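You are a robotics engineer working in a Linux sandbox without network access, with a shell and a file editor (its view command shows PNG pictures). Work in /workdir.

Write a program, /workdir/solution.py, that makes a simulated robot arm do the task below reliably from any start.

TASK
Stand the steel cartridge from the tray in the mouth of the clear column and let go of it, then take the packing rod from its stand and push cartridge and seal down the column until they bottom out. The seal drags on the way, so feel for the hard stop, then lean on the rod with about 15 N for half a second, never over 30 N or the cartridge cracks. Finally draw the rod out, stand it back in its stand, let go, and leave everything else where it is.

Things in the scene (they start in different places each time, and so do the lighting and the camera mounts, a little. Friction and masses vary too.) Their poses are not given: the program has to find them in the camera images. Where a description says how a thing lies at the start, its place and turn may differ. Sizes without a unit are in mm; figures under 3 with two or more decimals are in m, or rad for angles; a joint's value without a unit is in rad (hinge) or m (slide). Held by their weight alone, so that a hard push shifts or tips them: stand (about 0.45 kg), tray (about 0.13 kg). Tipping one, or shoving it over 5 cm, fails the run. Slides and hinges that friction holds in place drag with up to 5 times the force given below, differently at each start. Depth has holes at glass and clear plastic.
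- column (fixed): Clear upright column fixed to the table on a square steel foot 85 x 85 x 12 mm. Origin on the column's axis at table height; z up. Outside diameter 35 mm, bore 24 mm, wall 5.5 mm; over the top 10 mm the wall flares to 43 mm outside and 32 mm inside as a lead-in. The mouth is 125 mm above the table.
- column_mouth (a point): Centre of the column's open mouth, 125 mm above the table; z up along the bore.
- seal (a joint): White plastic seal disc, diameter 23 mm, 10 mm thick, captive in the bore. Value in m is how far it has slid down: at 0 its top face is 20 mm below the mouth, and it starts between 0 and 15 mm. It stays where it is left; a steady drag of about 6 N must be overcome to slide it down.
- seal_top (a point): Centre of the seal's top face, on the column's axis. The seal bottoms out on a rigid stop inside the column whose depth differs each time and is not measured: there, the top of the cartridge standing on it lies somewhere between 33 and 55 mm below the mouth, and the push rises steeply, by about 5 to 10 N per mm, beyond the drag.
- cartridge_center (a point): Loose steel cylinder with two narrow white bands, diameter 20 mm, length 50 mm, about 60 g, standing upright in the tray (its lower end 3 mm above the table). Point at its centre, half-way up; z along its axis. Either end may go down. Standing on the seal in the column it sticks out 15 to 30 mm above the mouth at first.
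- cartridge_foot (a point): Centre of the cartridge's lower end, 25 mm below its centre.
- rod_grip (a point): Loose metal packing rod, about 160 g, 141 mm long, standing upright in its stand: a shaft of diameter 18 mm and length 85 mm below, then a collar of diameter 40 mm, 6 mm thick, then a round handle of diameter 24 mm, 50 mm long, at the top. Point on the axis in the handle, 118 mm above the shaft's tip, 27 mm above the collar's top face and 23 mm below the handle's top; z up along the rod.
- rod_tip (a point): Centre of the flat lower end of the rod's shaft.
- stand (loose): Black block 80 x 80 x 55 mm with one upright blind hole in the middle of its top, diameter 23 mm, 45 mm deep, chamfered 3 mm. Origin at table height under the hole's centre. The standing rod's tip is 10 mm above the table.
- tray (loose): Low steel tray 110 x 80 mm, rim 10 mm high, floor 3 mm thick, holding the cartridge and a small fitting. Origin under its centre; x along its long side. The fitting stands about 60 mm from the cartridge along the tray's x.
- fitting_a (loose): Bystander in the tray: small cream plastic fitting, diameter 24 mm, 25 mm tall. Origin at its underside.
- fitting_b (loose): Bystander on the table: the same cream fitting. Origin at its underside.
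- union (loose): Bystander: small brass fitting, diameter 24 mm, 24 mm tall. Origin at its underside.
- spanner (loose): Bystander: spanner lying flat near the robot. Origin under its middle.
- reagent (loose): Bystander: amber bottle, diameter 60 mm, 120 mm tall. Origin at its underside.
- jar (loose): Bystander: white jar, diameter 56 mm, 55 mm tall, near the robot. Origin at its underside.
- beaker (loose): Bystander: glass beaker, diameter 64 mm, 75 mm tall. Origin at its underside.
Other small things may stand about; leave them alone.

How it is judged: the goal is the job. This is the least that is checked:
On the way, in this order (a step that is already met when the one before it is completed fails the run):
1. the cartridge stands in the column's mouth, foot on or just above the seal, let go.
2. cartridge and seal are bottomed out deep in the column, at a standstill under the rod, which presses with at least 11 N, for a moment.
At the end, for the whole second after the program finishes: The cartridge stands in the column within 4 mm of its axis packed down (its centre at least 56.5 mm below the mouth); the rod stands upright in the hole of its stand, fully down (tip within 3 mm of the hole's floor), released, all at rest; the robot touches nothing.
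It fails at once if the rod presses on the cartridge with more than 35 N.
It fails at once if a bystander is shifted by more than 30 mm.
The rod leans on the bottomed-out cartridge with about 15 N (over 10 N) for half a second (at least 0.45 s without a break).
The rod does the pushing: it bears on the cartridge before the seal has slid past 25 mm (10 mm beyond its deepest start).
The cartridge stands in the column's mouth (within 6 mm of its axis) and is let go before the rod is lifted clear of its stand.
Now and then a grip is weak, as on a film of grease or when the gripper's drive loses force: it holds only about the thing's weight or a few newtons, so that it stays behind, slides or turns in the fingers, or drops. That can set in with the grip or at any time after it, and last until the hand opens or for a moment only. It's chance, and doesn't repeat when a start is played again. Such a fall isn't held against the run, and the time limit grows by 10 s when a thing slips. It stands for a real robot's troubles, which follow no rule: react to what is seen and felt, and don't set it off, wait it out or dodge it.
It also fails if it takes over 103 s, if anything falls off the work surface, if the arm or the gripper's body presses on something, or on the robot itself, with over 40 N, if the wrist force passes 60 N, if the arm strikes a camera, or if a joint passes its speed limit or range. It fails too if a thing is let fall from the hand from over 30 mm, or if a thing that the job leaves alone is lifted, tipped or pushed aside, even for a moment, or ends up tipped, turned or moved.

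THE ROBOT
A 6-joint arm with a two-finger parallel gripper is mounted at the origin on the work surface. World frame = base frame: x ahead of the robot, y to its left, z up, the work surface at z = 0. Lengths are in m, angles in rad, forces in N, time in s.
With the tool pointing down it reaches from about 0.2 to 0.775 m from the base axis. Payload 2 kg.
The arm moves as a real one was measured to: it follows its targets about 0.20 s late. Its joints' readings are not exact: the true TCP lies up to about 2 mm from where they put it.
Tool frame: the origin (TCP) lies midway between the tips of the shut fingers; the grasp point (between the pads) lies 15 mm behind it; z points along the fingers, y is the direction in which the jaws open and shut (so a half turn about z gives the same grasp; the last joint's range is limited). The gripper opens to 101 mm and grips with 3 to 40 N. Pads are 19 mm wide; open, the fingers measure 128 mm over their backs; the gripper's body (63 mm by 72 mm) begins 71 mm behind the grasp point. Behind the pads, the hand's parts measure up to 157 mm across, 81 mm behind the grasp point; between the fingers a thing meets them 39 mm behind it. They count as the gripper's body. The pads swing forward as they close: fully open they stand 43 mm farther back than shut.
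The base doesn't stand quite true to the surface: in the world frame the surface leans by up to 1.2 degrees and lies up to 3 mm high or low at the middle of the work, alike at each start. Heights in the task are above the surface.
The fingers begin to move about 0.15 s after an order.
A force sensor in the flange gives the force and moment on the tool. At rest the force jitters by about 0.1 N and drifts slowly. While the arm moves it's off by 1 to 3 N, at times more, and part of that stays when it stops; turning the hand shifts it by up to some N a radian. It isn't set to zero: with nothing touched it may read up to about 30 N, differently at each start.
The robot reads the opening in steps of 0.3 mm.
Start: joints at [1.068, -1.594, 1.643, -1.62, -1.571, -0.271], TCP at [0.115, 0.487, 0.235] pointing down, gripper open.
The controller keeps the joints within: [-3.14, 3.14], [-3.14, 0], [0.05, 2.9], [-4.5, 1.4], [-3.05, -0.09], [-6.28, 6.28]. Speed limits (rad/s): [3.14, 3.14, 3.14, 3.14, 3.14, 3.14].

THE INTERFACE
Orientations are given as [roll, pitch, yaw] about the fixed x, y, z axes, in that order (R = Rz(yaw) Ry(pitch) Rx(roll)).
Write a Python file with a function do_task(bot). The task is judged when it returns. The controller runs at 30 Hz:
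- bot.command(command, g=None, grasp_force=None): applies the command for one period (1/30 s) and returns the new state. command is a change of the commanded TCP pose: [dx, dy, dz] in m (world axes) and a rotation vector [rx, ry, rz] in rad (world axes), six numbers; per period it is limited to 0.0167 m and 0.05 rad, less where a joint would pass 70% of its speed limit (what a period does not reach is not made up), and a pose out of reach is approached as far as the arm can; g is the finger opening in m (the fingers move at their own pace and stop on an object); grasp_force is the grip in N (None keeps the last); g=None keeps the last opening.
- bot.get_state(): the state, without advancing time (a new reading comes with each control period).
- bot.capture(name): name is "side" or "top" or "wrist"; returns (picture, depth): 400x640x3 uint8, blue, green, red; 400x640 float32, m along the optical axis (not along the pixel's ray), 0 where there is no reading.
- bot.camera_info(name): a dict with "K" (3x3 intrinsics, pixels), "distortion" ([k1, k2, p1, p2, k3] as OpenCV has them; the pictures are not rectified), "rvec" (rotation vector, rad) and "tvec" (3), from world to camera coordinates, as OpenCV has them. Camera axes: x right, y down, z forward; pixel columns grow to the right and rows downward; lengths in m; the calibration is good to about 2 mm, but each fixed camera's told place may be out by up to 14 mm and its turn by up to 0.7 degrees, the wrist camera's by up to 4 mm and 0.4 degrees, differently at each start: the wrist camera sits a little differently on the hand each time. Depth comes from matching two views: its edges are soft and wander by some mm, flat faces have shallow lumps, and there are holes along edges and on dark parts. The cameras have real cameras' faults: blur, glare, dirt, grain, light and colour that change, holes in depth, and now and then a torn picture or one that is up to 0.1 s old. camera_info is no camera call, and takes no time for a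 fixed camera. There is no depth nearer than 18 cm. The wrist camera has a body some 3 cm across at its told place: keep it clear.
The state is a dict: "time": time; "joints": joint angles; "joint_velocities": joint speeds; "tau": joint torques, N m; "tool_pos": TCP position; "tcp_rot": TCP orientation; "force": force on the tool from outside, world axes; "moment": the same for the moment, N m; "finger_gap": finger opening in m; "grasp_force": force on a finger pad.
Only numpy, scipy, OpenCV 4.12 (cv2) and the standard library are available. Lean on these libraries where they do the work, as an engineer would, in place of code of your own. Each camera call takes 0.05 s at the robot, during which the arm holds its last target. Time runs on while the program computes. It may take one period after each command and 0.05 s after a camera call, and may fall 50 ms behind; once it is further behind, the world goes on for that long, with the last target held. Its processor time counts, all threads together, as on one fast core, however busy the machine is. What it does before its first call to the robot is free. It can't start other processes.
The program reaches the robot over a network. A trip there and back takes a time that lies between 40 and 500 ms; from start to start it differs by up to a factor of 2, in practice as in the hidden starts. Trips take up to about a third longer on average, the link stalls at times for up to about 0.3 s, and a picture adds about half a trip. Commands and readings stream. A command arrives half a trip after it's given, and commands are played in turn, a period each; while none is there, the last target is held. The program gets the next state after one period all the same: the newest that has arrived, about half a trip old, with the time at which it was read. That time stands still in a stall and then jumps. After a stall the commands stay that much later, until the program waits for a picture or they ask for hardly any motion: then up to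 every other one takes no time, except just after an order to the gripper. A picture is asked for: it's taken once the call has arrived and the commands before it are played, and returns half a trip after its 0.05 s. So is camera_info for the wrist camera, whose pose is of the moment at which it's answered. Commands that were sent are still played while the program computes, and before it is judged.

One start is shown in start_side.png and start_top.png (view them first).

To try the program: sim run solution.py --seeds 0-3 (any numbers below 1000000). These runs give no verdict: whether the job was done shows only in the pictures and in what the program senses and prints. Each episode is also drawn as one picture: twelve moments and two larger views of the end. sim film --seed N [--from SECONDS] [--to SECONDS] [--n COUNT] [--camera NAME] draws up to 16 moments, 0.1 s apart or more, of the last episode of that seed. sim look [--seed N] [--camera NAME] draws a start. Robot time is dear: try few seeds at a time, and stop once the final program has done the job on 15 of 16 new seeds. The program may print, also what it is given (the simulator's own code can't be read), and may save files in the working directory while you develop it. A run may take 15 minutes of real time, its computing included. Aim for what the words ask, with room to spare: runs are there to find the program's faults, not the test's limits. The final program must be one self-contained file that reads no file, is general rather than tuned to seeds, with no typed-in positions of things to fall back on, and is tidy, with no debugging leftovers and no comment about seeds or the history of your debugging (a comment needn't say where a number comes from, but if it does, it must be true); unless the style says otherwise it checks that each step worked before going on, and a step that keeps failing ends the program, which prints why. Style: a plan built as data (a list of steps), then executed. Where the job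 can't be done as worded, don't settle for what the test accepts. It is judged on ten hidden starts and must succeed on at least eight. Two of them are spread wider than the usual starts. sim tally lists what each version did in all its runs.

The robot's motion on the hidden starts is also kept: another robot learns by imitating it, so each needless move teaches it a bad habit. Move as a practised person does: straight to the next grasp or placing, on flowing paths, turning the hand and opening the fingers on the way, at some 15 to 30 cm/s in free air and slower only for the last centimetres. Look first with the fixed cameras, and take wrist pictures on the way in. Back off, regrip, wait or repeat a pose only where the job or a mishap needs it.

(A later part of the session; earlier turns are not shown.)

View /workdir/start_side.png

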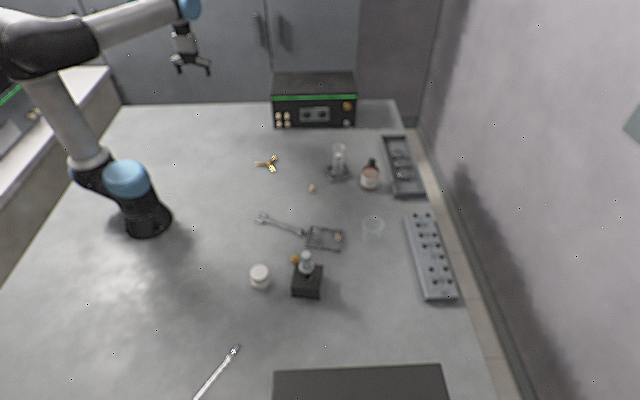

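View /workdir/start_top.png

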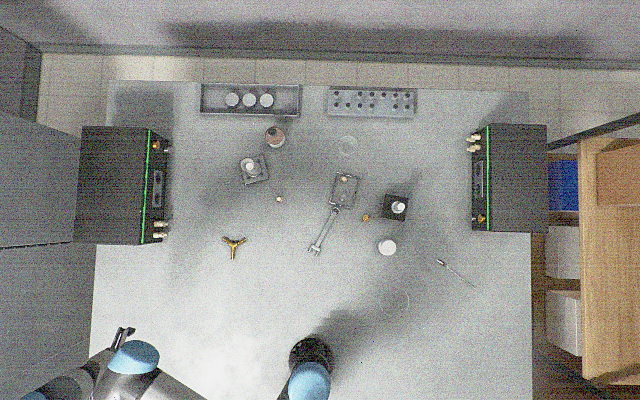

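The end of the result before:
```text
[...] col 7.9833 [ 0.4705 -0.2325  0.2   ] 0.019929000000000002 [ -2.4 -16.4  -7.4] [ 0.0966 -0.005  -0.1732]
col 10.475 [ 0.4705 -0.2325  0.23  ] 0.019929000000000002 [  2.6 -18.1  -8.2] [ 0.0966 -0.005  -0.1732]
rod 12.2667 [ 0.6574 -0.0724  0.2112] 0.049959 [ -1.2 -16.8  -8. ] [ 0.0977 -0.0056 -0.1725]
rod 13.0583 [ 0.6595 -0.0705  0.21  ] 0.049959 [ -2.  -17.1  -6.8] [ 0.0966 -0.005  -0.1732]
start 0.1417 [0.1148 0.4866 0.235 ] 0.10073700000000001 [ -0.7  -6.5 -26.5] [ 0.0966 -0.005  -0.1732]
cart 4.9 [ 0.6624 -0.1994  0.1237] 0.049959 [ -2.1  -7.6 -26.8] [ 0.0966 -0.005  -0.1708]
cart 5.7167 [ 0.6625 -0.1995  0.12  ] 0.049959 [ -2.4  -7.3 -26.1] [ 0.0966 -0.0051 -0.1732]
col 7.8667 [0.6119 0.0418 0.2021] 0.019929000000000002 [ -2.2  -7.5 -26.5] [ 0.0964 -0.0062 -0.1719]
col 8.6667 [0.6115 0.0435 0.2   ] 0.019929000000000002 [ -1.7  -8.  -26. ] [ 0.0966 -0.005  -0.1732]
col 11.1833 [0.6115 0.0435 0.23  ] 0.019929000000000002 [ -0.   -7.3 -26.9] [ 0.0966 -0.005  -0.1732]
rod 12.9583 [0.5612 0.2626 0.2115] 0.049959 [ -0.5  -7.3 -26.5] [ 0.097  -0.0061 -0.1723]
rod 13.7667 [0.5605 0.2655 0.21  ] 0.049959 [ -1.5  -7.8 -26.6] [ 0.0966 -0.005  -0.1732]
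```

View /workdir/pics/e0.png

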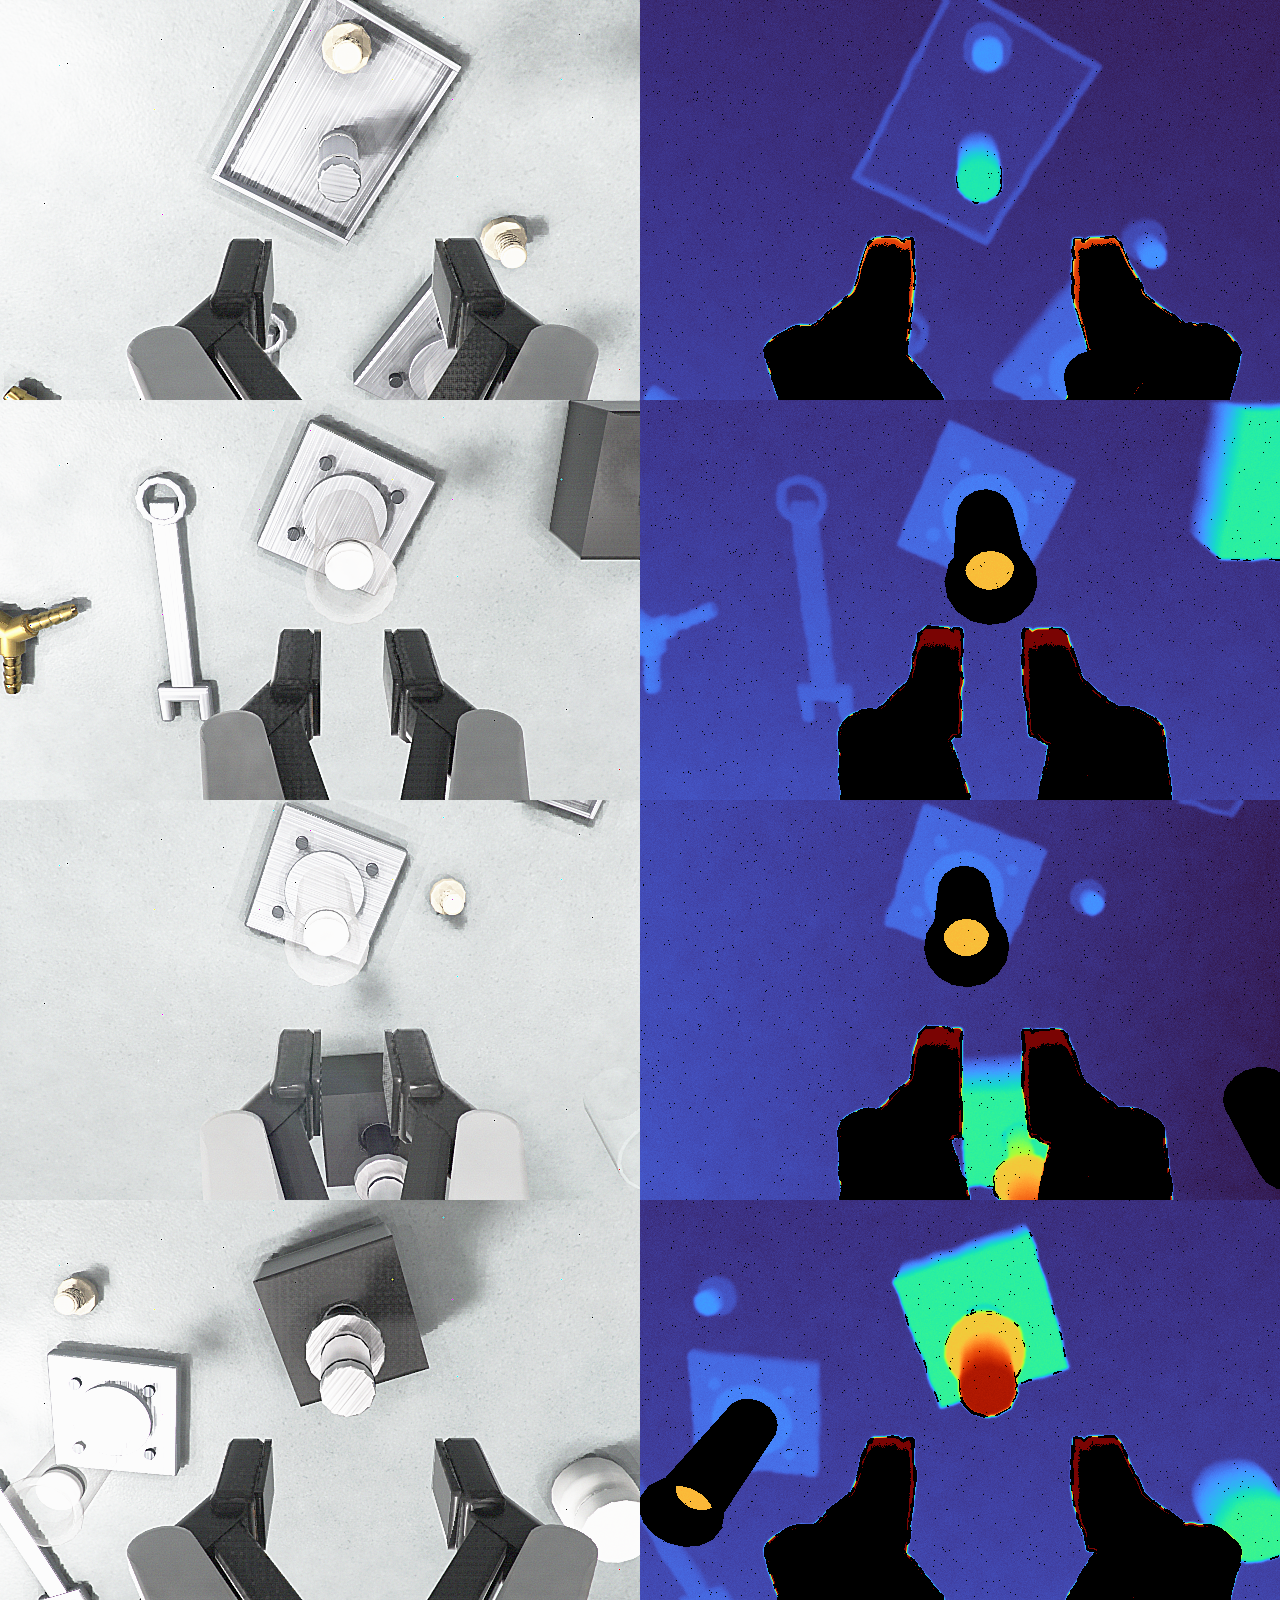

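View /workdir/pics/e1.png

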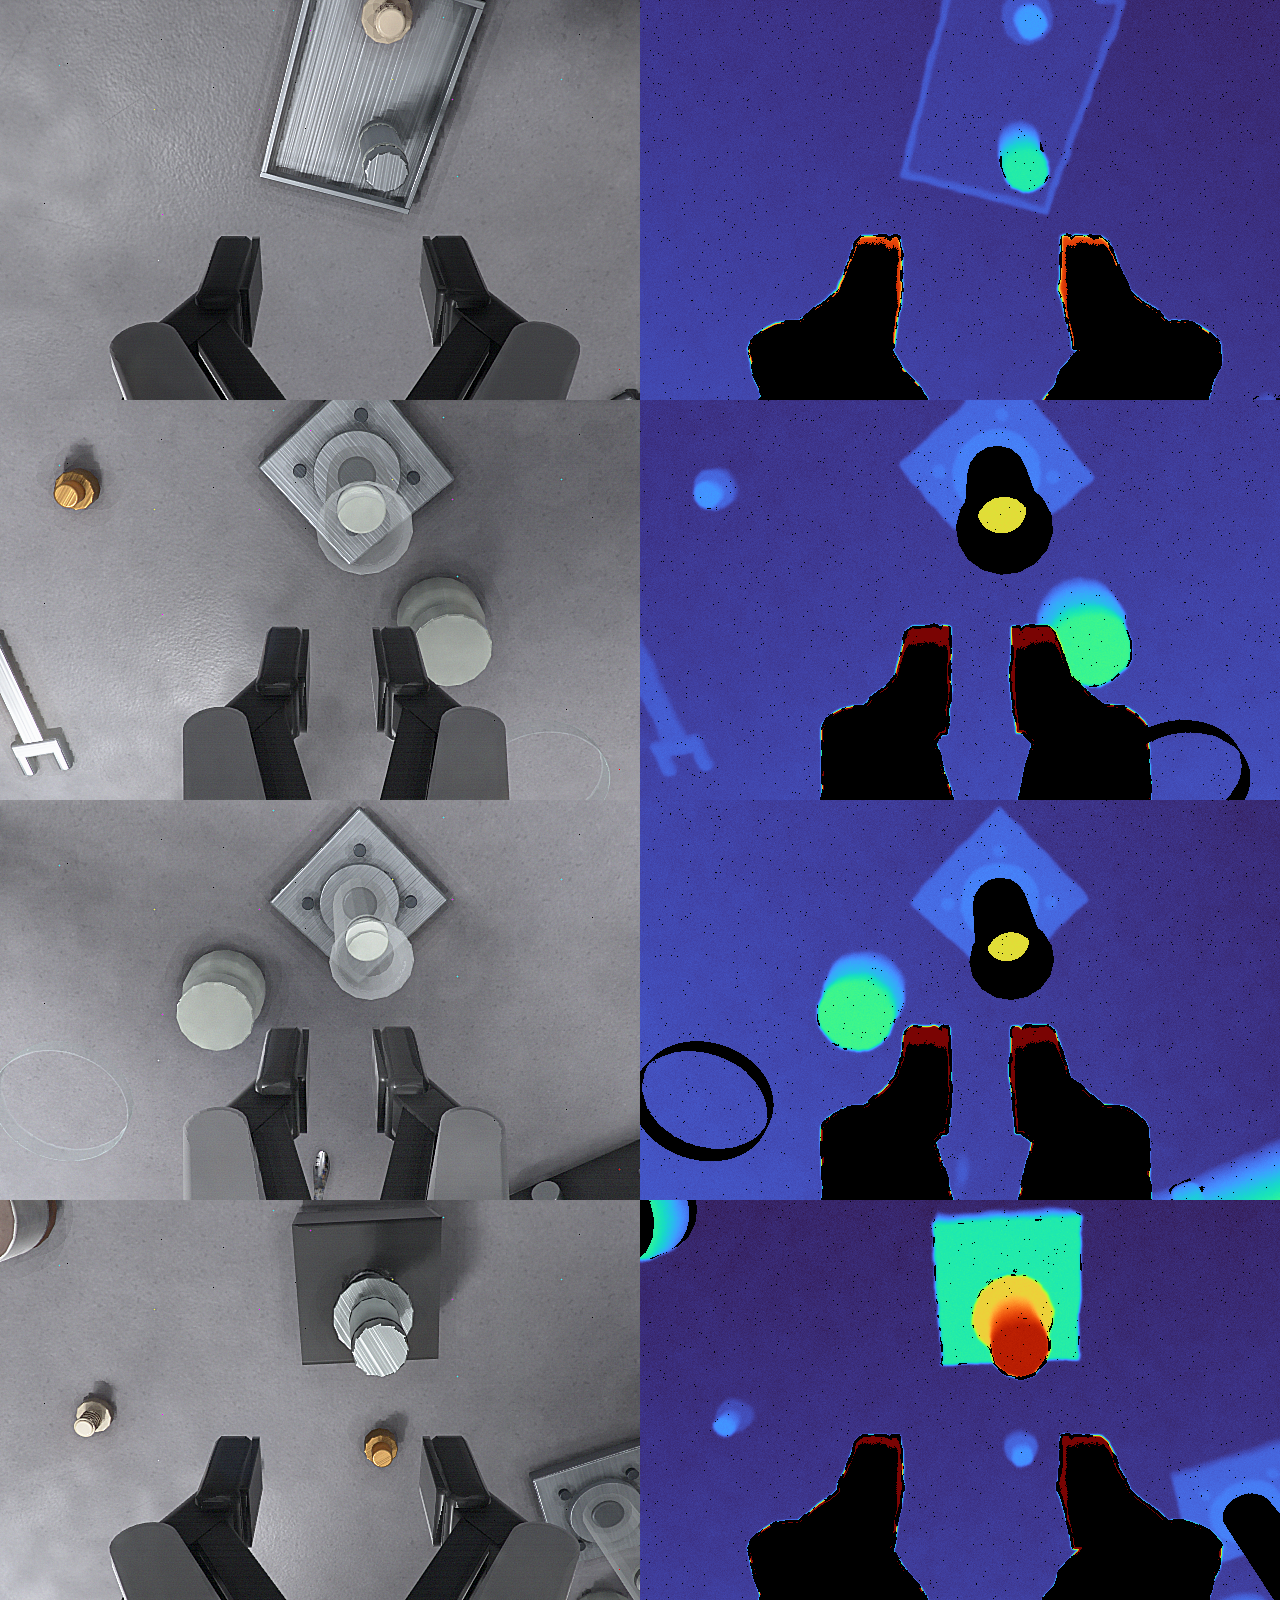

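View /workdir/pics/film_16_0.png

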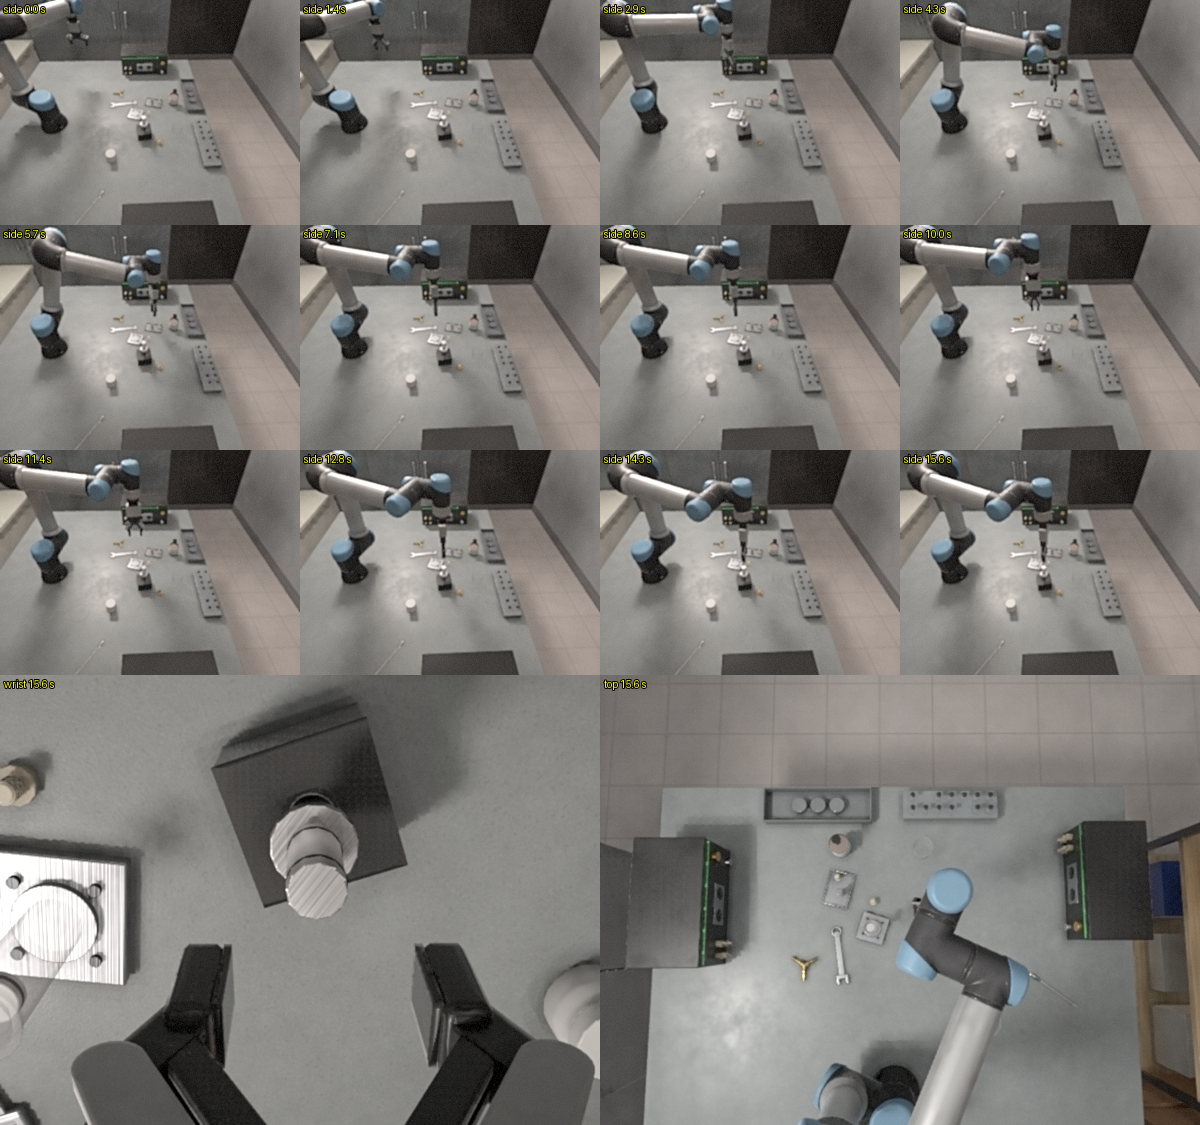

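```bash
cd /workdir; cat > dev/v4.py <<'E'
from v import *
A=[]
for k in range(1,9):
    o=pickle.load(open('data/g%d.pkl'%k,'rb'));p,d,i=o['wrist'][0]
    m=((d<.25)).astype(np.uint8); m=cv2.morphologyEx(m,cv2.MORPH_OPEN,np.ones((3,3)))
    q=cv2.resize(p,None,fx=3,fy=3,interpolation=cv2.INTER_NEAREST);M=cv2.resize(m,None,fx=3,fy=3,interpolation=cv2.INTER_NEAREST)
    cv2.drawContours(q,cv2.findContours(M,cv2.RETR_LIST,cv2.CHAIN_APPROX_NONE)[0],-1,(0,0,255))
    A.append(np.hstack([q[825:,120:540],q[825:,1560:]]))
g=lambda A,n:np.vstack([np.hstack(A[j:j+n]) for j in range(0,len(A),n)])
cv2.imwrite('pics/w.png',g(A,2))
E
python3 dev/v4.py
```

View /workdir/pics/w.png

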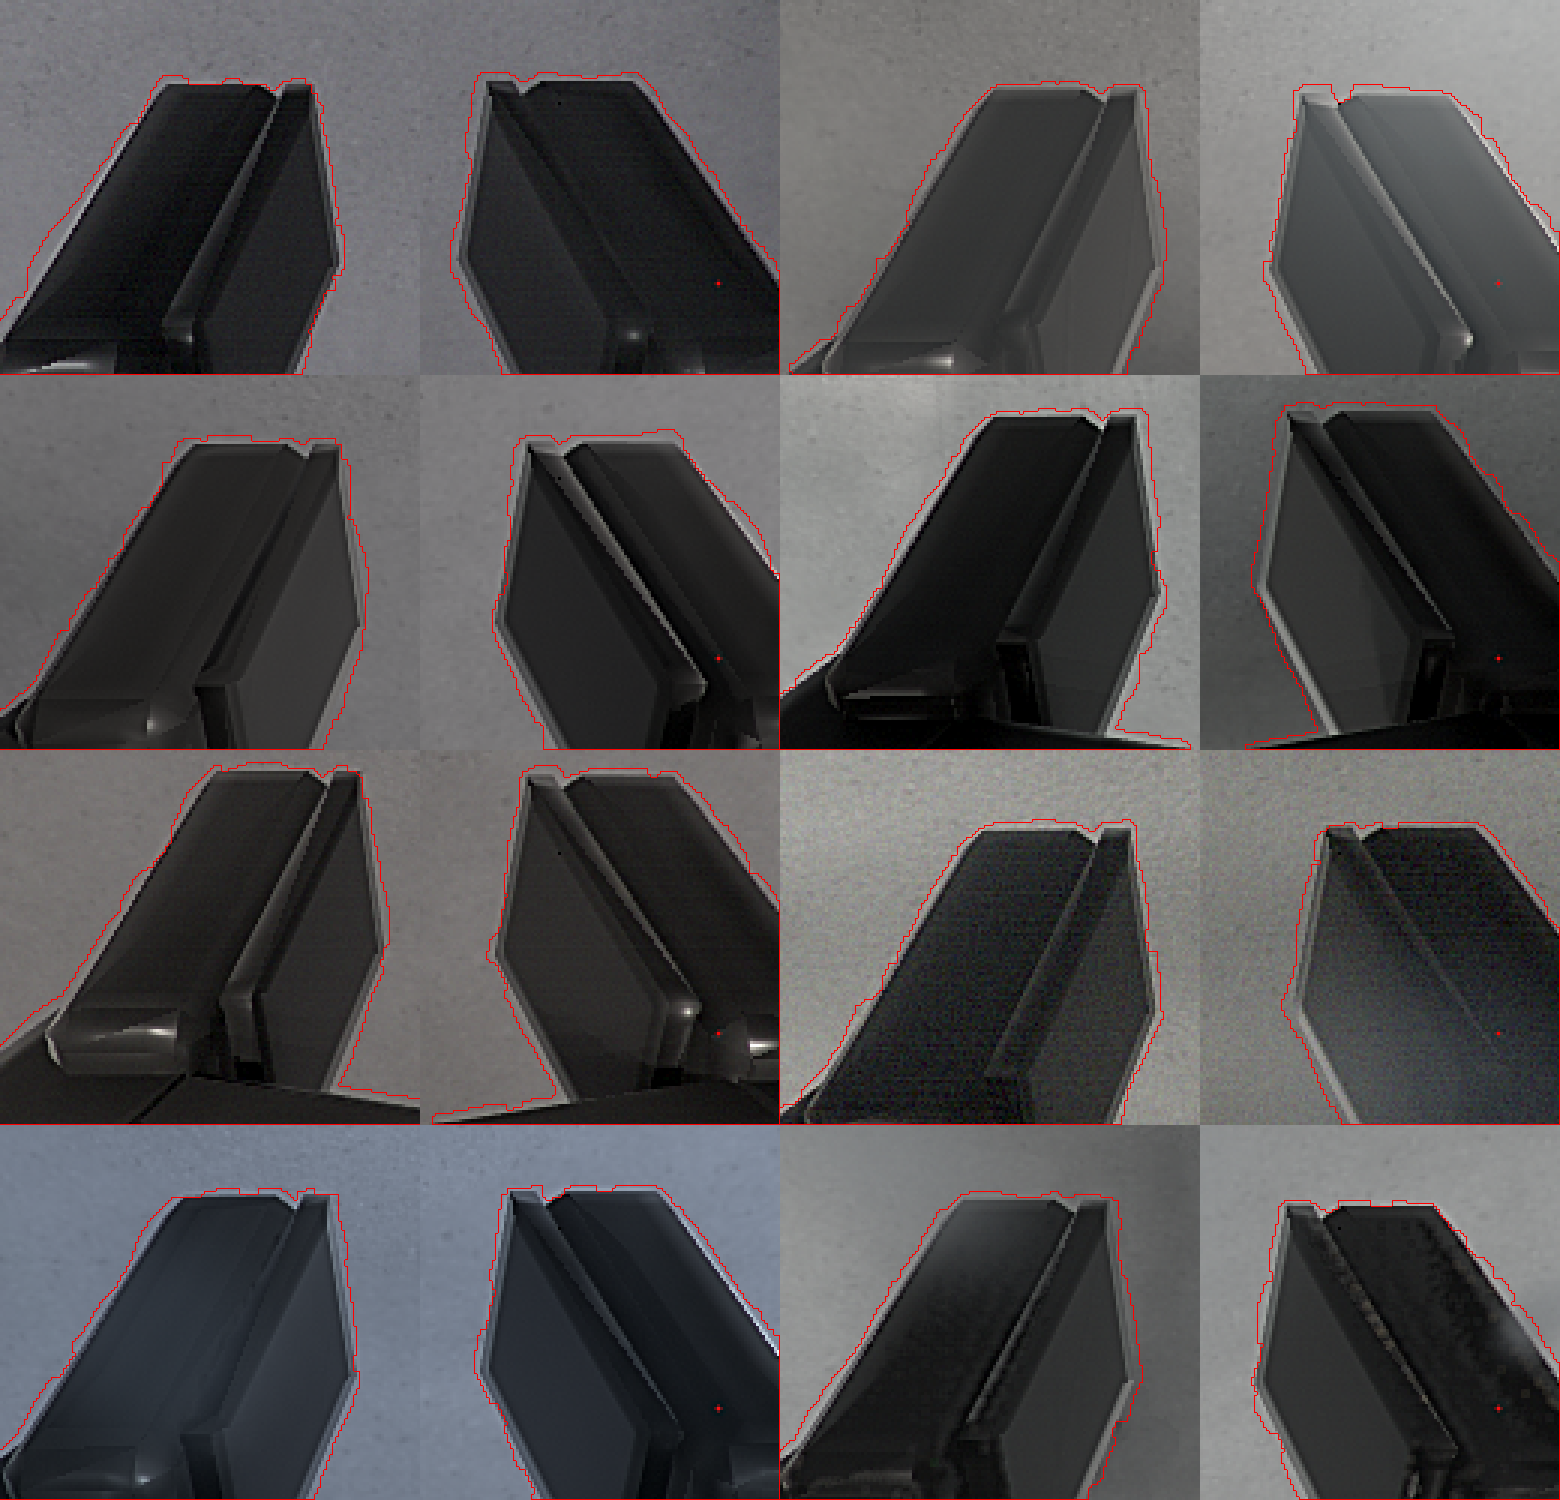

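```bash
cd /workdir; cat > dev/fit.py <<'E'
from base import *
from scipy.optimize import least_squares
from scipy.ndimage import map_coordinates, distance_transform_edt as edt
def pose(s): return Rot.from_euler('xyz',s['tcp_rot']).as_matrix(), s['tool_pos']
def calib(d,i,s,zt=-.043,hw=.0095):
    Rt,pt=pose(s); R=cv2.Rodrigues(i['rvec'])[0]; Rc=R@Rt; c=Rt.T@(-R.T@i['tvec']-pt)
    m=cv2.morphologyEx((d<.2).astype(np.uint8),cv2.MORPH_OPEN,np.ones((5,5)))
    m=cv2.morphologyEx(m,cv2.MORPH_CLOSE,np.ones((3,3)))
    sd=edt(m)-edt(1-m); g=s['finger_gap']/2
    O=np.vstack([np.linspace([hw,g+.012,zt],[hw,g+.006,zt],10),np.linspace([hw-.002,g,zt],[-hw+.002,g,zt],20),np.linspace([-hw,g,zt-.002],[-hw,g,zt-.010],8)])
    O=np.vstack([O,O*[1,-1,1]])
    def res(e):
        uv=cv2.projectPoints((O-c-e*1e-3)@Rc.T,np.zeros(3),np.zeros(3),i['K'],i['distortion'])[0][:,0]
        return map_coordinates(sd,uv.T[::-1],order=1,mode='nearest')-2.8
    r=least_squares(res,np.zeros(3),diff_step=None); r=least_squares(res,r.x,loss='soft_l1')
    return r.x,r.fun
CART=[(0,.05,.01)];ROD=[(0,.085,.009),(.085,.091,.02),(.091,.141,.012)]
def sdf(P,foot,ax,parts):
    z=(P-foot)@ax; r=np.linalg.norm(P-foot-z[:,None]*ax,axis=1); D=[]
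    for a,b,R in parts:
        u,v=r-R,abs(z-(a+b)/2)-(b-a)/2
        D.append(np.hypot(np.maximum(u,0),np.maximum(v,0))+np.minimum(np.maximum(u,v),0))
    return np.min(D,0)
def fitsolid(P,foot,n,parts,w):
    L=parts[-1][1]
    def un(x):
        ax=n+[x[3]*.01,x[4]*.01,0]; ax/=np.linalg.norm(ax); return foot+L*n+x[:3]*1e-3-L*ax,ax
    x=np.zeros(5)
    for tol,f in ((.015,3),(.004,1)):
        Q=P[sdf(P,*un(x),parts)<tol]
        r=least_squares(lambda x:np.r_[sdf(Q,*un(x),parts)*1e3,np.repeat(x[3:]*w/10,100)],x,loss='cauchy',f_scale=f);x=r.x
    return *un(x),np.std(r.fun),len(Q)
def circ(img,i,e,c,r):
    t=np.linspace(0,6.283,40);C=c+r*np.c_[np.cos(t),np.sin(t),0*t]-e
    uv=cv2.projectPoints(C,i['rvec'],i['tvec'],i['K'],i['distortion'])[0][:,0]
    for u in uv: cv2.circle(img,tuple(np.round((u+.5)*3).astype(int).tolist()),1,(0,0,255),-1)
    return uv.mean(0)
if __name__=='__main__':
    np.set_printoptions(suppress=True,linewidth=170)
    E=[]
    for k in range(13):
        o=pickle.load(open('data/g%d.pkl'%k,'rb'));p,d,i=o['wrist'][0];e,f=calib(d,i,o['state']);E.append(e)
        P=cloud(d,i)[0][:250][d[:250]>.25]+pose(o['state'])[0]@e*1e-3;c=plane(P[::10])
        cs=[]
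        for n in('top','side'):
            _,d,i=o[n][0];P=cloud(d,i)[0];r=np.hypot(P[...,0],P[...,1]); cs.append(plane(P[(d>0)&(P[...,0]>.2)&(r<.75)&(abs(P[...,1])<.45)][::5])[:2])
        print(k,e.round(1),f.std().round(1),f[:10].mean().round(1),f[30:38].mean().round(1),c[:2].round(4),round(c@[.15,.48,1],4),np.round(cs,4).ravel())
    print(np.mean(E,0),np.std(E,0))
    A=[]
    for k in range(3):
        o=pickle.load(open('data/e%d.pkl'%k,'rb'));_,p,d,i,s=o['shots'][0];e,f=calib(d,i,s);print(k,e)
        row=[]
        for tag,p,d,i,s in o['shots'][1:]:
            ew=pose(s)[0]@e*1e-3;P,ray,org=cloud(d,i);P+=ew;org=org+ew
            Q=P[d>.2];c=plane(Q[Q[:,2]<.02][::10]);n=np.r_[-c[:2],1];n/=np.linalg.norm(n);xy=o['r'][tag][0];z0=c@np.r_[xy,1]
            q=cv2.resize(p,None,fx=3,fy=3,interpolation=cv2.INTER_CUBIC)
            if tag=='col':
                m=cv2.morphologyEx((d==0).astype(np.uint8),cv2.MORPH_OPEN,np.ones((3,3)))
                B=np.vstack([x[:,0] for x in cv2.findContours(m,cv2.RETR_EXTERNAL,cv2.CHAIN_APPROX_NONE)[0]]);r=ray[B[:,1],B[:,0]];r=r/(r@n)[:,None]
                def res(x,r):
                    H=np.r_[np.linspace(.016+x[3]*1e-3,.115,50),.125];Rr=np.r_[[.0175]*50,.0215];Rr=Rr+x[4]*1e-3;f=np.r_[xy,z0]+x[:3]*1e-3*[1,1,0]
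                    X=org+r[:,None]*((f-org)@n+H)[None,:,None]
                    return (np.linalg.norm(X-f-H[:,None]*n,axis=2)-Rr).min(1)*1e3
                r=r[res(np.zeros(5),r)<15];x=least_squares(res,np.zeros(5),args=(r,),loss='soft_l1');top=np.r_[xy,z0]+x.x[:3]*1e-3*[1,1,0]+.125*n
                print(tag,c[:2].round(4),round(z0*1e3,1),(top*1e3).round(1),x.x[3:].round(2),x.fun.std().round(2));uv=circ(q,i,ew,top,.0215)
            else:
                parts,h0=(CART,.003) if tag=='cart' else (ROD,.01)
                Q=Q[(np.linalg.norm(Q[:,:2]-xy,axis=1)<.04)&(Q[:,2]>z0+(.015 if tag=='cart' else .065))][::3]
                T=Q[Q[:,2]>z0+h0+parts[-1][1]-.005].mean(0)
                for w in(0,30):
                    f,ax,sd,N=fitsolid(Q,np.r_[T[:2],z0+h0],n,parts,w);top=f+ax*parts[-1][1]
                    print(tag,c[:2].round(4),round(z0*1e3,1),(top*1e3).round(1),'h',round((top[2]-z0)*1e3,1),(ax-n)[:2].round(3),round(sd,2),N,(T*1e3).round(1))
                uv=circ(q,i,ew,top,parts[-1][2])
            u,v=(uv*3).astype(int);row.append(cv2.getRectSubPix(q,(270,300),(float(u),float(v))))
        A.append(np.hstack(row))
    cv2.imwrite('pics/v.png',np.vstack(A))
E
python3 dev/fit.py
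```

View /workdir/pics/v.png

```text
0 [ 1.3 -1.4  2.5] 1.5 0.3 -2.3 [-0.0248 -0.0054] -0.001 [-0.0175 -0.0008 -0.0242  0.0017]
1 [0.3 2.7 2.5] 1.5 0.6 -1.0 [-0.0208 -0.0064] -0.0011 [-0.0183  0.0069 -0.0206 -0.0052]
2 [ 1.5 -1.   2.2] 1.6 -1.1 2.5 [-0.0151 -0.0058] -0.0014 [-0.0096 -0.0012 -0.0057  0.0011]
3 [-1.7 -0.4  3.4] 1.4 0.9 0.3 [-0.022  -0.0061] -0.0014 [-0.0165 -0.0113 -0.011  -0.0135]
4 [-1.4 -0.2 -1.1] 1.7 1.1 -1.5 [-0.021 -0.007] -0.0006 [-0.0192 -0.003  -0.0222  0.0026]
5 [-3.4 -1.3 -0.6] 1.4 -0.8 0.5 [-0.0178 -0.0055] -0.001 [-0.0156 -0.0031 -0.0128  0.0025]
6 [-1.3 -1.4  4.2] 1.1 -0.0 -0.2 [-0.0217 -0.0067] -0.001 [-0.0131 -0.012  -0.0068 -0.0046]
7 [-1.1  0.6  3. ] 1.6 1.0 -1.9 [-0.019 -0.01 ] -0.0007 [-0.0059 -0.0047 -0.0143 -0.002 ]
8 [0.2 1.  2.3] 1.8 -1.7 -0.1 [-0.0148 -0.0073] 0.0004 [-0.0153 -0.0046 -0.0182 -0.0088]
9 [-1.  -1.9  1.7] 1.2 -0.9 -1.2 [-0.0168 -0.0015] 0.0004 [-0.0128 -0.0049 -0.0192  0.0059]
10 [1.4 2.5 0.1] 1.4 -0.4 -2.0 [-0.0223 -0.0045] -0.0012 [-0.0173  0.0053 -0.019   0.0051]
11 [ 2.4 -1.4  0.5] 1.6 -0.6 -2.0 [-0.0133 -0.008 ] -0.0009 [-0.0226 -0.005  -0.0135 -0.0012]
12 [-2.9  0.3  4.1] 1.2 0.5 -0.4 [-0.0218 -0.0058] -0.0025 [-0.0094  0.0033 -0.0154 -0.0051]
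[-0.4368398  -0.14018902  1.90823351] [1.71454725 1.43862322 1.64669243]
0 [ 1.14533208 -1.60610671  2.48006635]
cart [-0.0174  0.0044] -15.0 [600.5 168.6  37.6] h 52.6 [0.007 0.019] 0.64 771 [601.7 168.5  43.8]
cart [-0.0174  0.0044] -15.0 [600.4 168.2  37.6] h 52.6 [0. 0.] 0.62 769 [601.7 168.5  43.8]
cart [-0.0178  0.0044] -6.1 [600.7 168.2  46.5] h 52.6 [ 0.019 -0.   ] 0.58 793 [601.9 168.3  51.2]
cart [-0.0178  0.0044] -6.1 [600.3 168.2  46.5] h 52.6 [0. 0.] 0.6 794 [601.9 168.3  51.2]
col [-0.0205  0.0048] -9.6 [488.2  65.1 115.4] [ 3.13 -0.69] 0.33
col [-0.0202  0.0048] -4.3 [491.9  67.9 120.7] [ 3.05 -0.7 ] 0.33
col [-0.0234 -0.0039] -4.3 [491.   66.7 120.6] [ 1.89 -0.81] 0.26
rod [-0.0176  0.0066] -7.3 [ 542.4 -101.4  144. ] h 151.2 [-0.003  0.002] 0.66 1951 [ 543.8 -101.5  146.4]
rod [-0.0176  0.0066] -7.3 [ 542.4 -101.5  144. ] h 151.2 [-0.  0.] 0.66 1951 [ 543.8 -101.5  146.4]
rod [-0.0175  0.006 ] -4.5 [541.9 -99.  146.7] h 151.2 [ 0.002 -0.003] 0.67 1984 [543.5 -99.4 149.2]
rod [-0.0175  0.006 ] -4.5 [541.9 -98.9 146.6] h 151.2 [ 0. -0.] 0.66 1983 [543.5 -99.4 149.2]
1 [0.42749025 2.67265108 2.26947208]
cart [-0.0171 -0.0002] -10.7 [447.4 292.8  41.6] h 52.3 [-0.002  0.028] 0.61 759 [446.4 295.1  48. ]
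cart [-0.0171 -0.0002] -10.7 [447.5 292.3  41.6] h 52.3 [0. 0.] 0.62 759 [446.4 295.1  48. ]
cart [-0.0172 -0.0003] -4.0 [447.3 292.7  48.2] h 52.3 [-0.004  0.016] 0.64 810 [447.3 294.   53.1]
cart [-0.0172 -0.0003] -4.0 [447.4 292.3  48.3] h 52.3 [0. 0.] 0.65 810 [447.3 294.   53.1]
col [-0.0166  0.0028] -7.1 [ 479.8 -253.4  117.9] [ 1.43 -0.85] 0.29
col [-0.0169  0.0028] -2.9 [ 479.8 -249.4  122.1] [ 1.55 -0.87] 0.27
col [-0.0188 -0.0018] -2.9 [ 479.7 -249.8  122.1] [ 3.15 -0.71] 0.36
rod [-0.0188  0.0016] -9.2 [671.6 -85.3 141.5] h 150.7 [ 0.001 -0.002] 0.72 1927 [671.7 -84.1 144.1]
rod [-0.0188  0.0016] -9.2 [671.6 -85.3 141.5] h 150.7 [ 0. -0.] 0.72 1927 [671.7 -84.1 144.1]
rod [-0.0188  0.0014] -6.7 [667.4 -89.  144.1] h 150.8 [-0.004 -0.001] 0.69 1959 [667.9 -88.  146.5]
rod [-0.0188  0.0014] -6.7 [667.5 -89.  144.2] h 150.8 [-0. -0.] 0.69 1959 [667.9 -88.  146.5]
2 [ 1.49151526 -1.05394235  1.82645423]
cart [-0.0144 -0.0049] -14.5 [ 648.2 -202.9   38.1] h 52.6 [-0.032 -0.028] 0.61 753 [ 650.6 -202.1   45.1]
cart [-0.0144 -0.0049] -14.5 [ 648.8 -202.4   38.2] h 52.6 [-0. -0.] 0.64 753 [ 650.6 -202.1   45.1]
cart [-0.0147 -0.0049] -6.2 [ 648.7 -203.    46.5] h 52.7 [-0.006 -0.021] 0.56 803 [ 650.6 -202.6   53. ]
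cart [-0.0147 -0.0049] -6.2 [ 648.8 -202.6   46.5] h 52.7 [-0. -0.] 0.57 803 [ 650.6 -202.6   53. ]
col [-0.0178 -0.0043] -11.4 [601.3  46.3 113.5] [ 2.84 -0.72] 0.31
col [-0.0174 -0.0043] -6.6 [602.4  42.1 118.4] [ 2.62 -0.76] 0.29
col [-0.0137 -0.0032] -6.6 [603.1  41.9 118.4] [ 2.08 -0.76] 0.34
rod [-0.0171 -0.0049] -9.7 [547.5 269.  141.4] h 151.1 [-0.003  0.   ] 0.68 1871 [549.5 269.6 144.4]
rod [-0.0171 -0.0049] -9.7 [547.6 269.  141.4] h 151.1 [-0.  0.] 0.68 1871 [549.5 269.6 144.4]
rod [-0.017  -0.0053] -6.7 [549.  262.8 144.5] h 151.2 [-0.007  0.004] 0.67 1914 [550.9 262.8 147.3]
rod [-0.017  -0.0053] -6.7 [549.2 262.7 144.5] h 151.2 [-0.  0.] 0.67 1912 [550.9 262.8 147.3]
```

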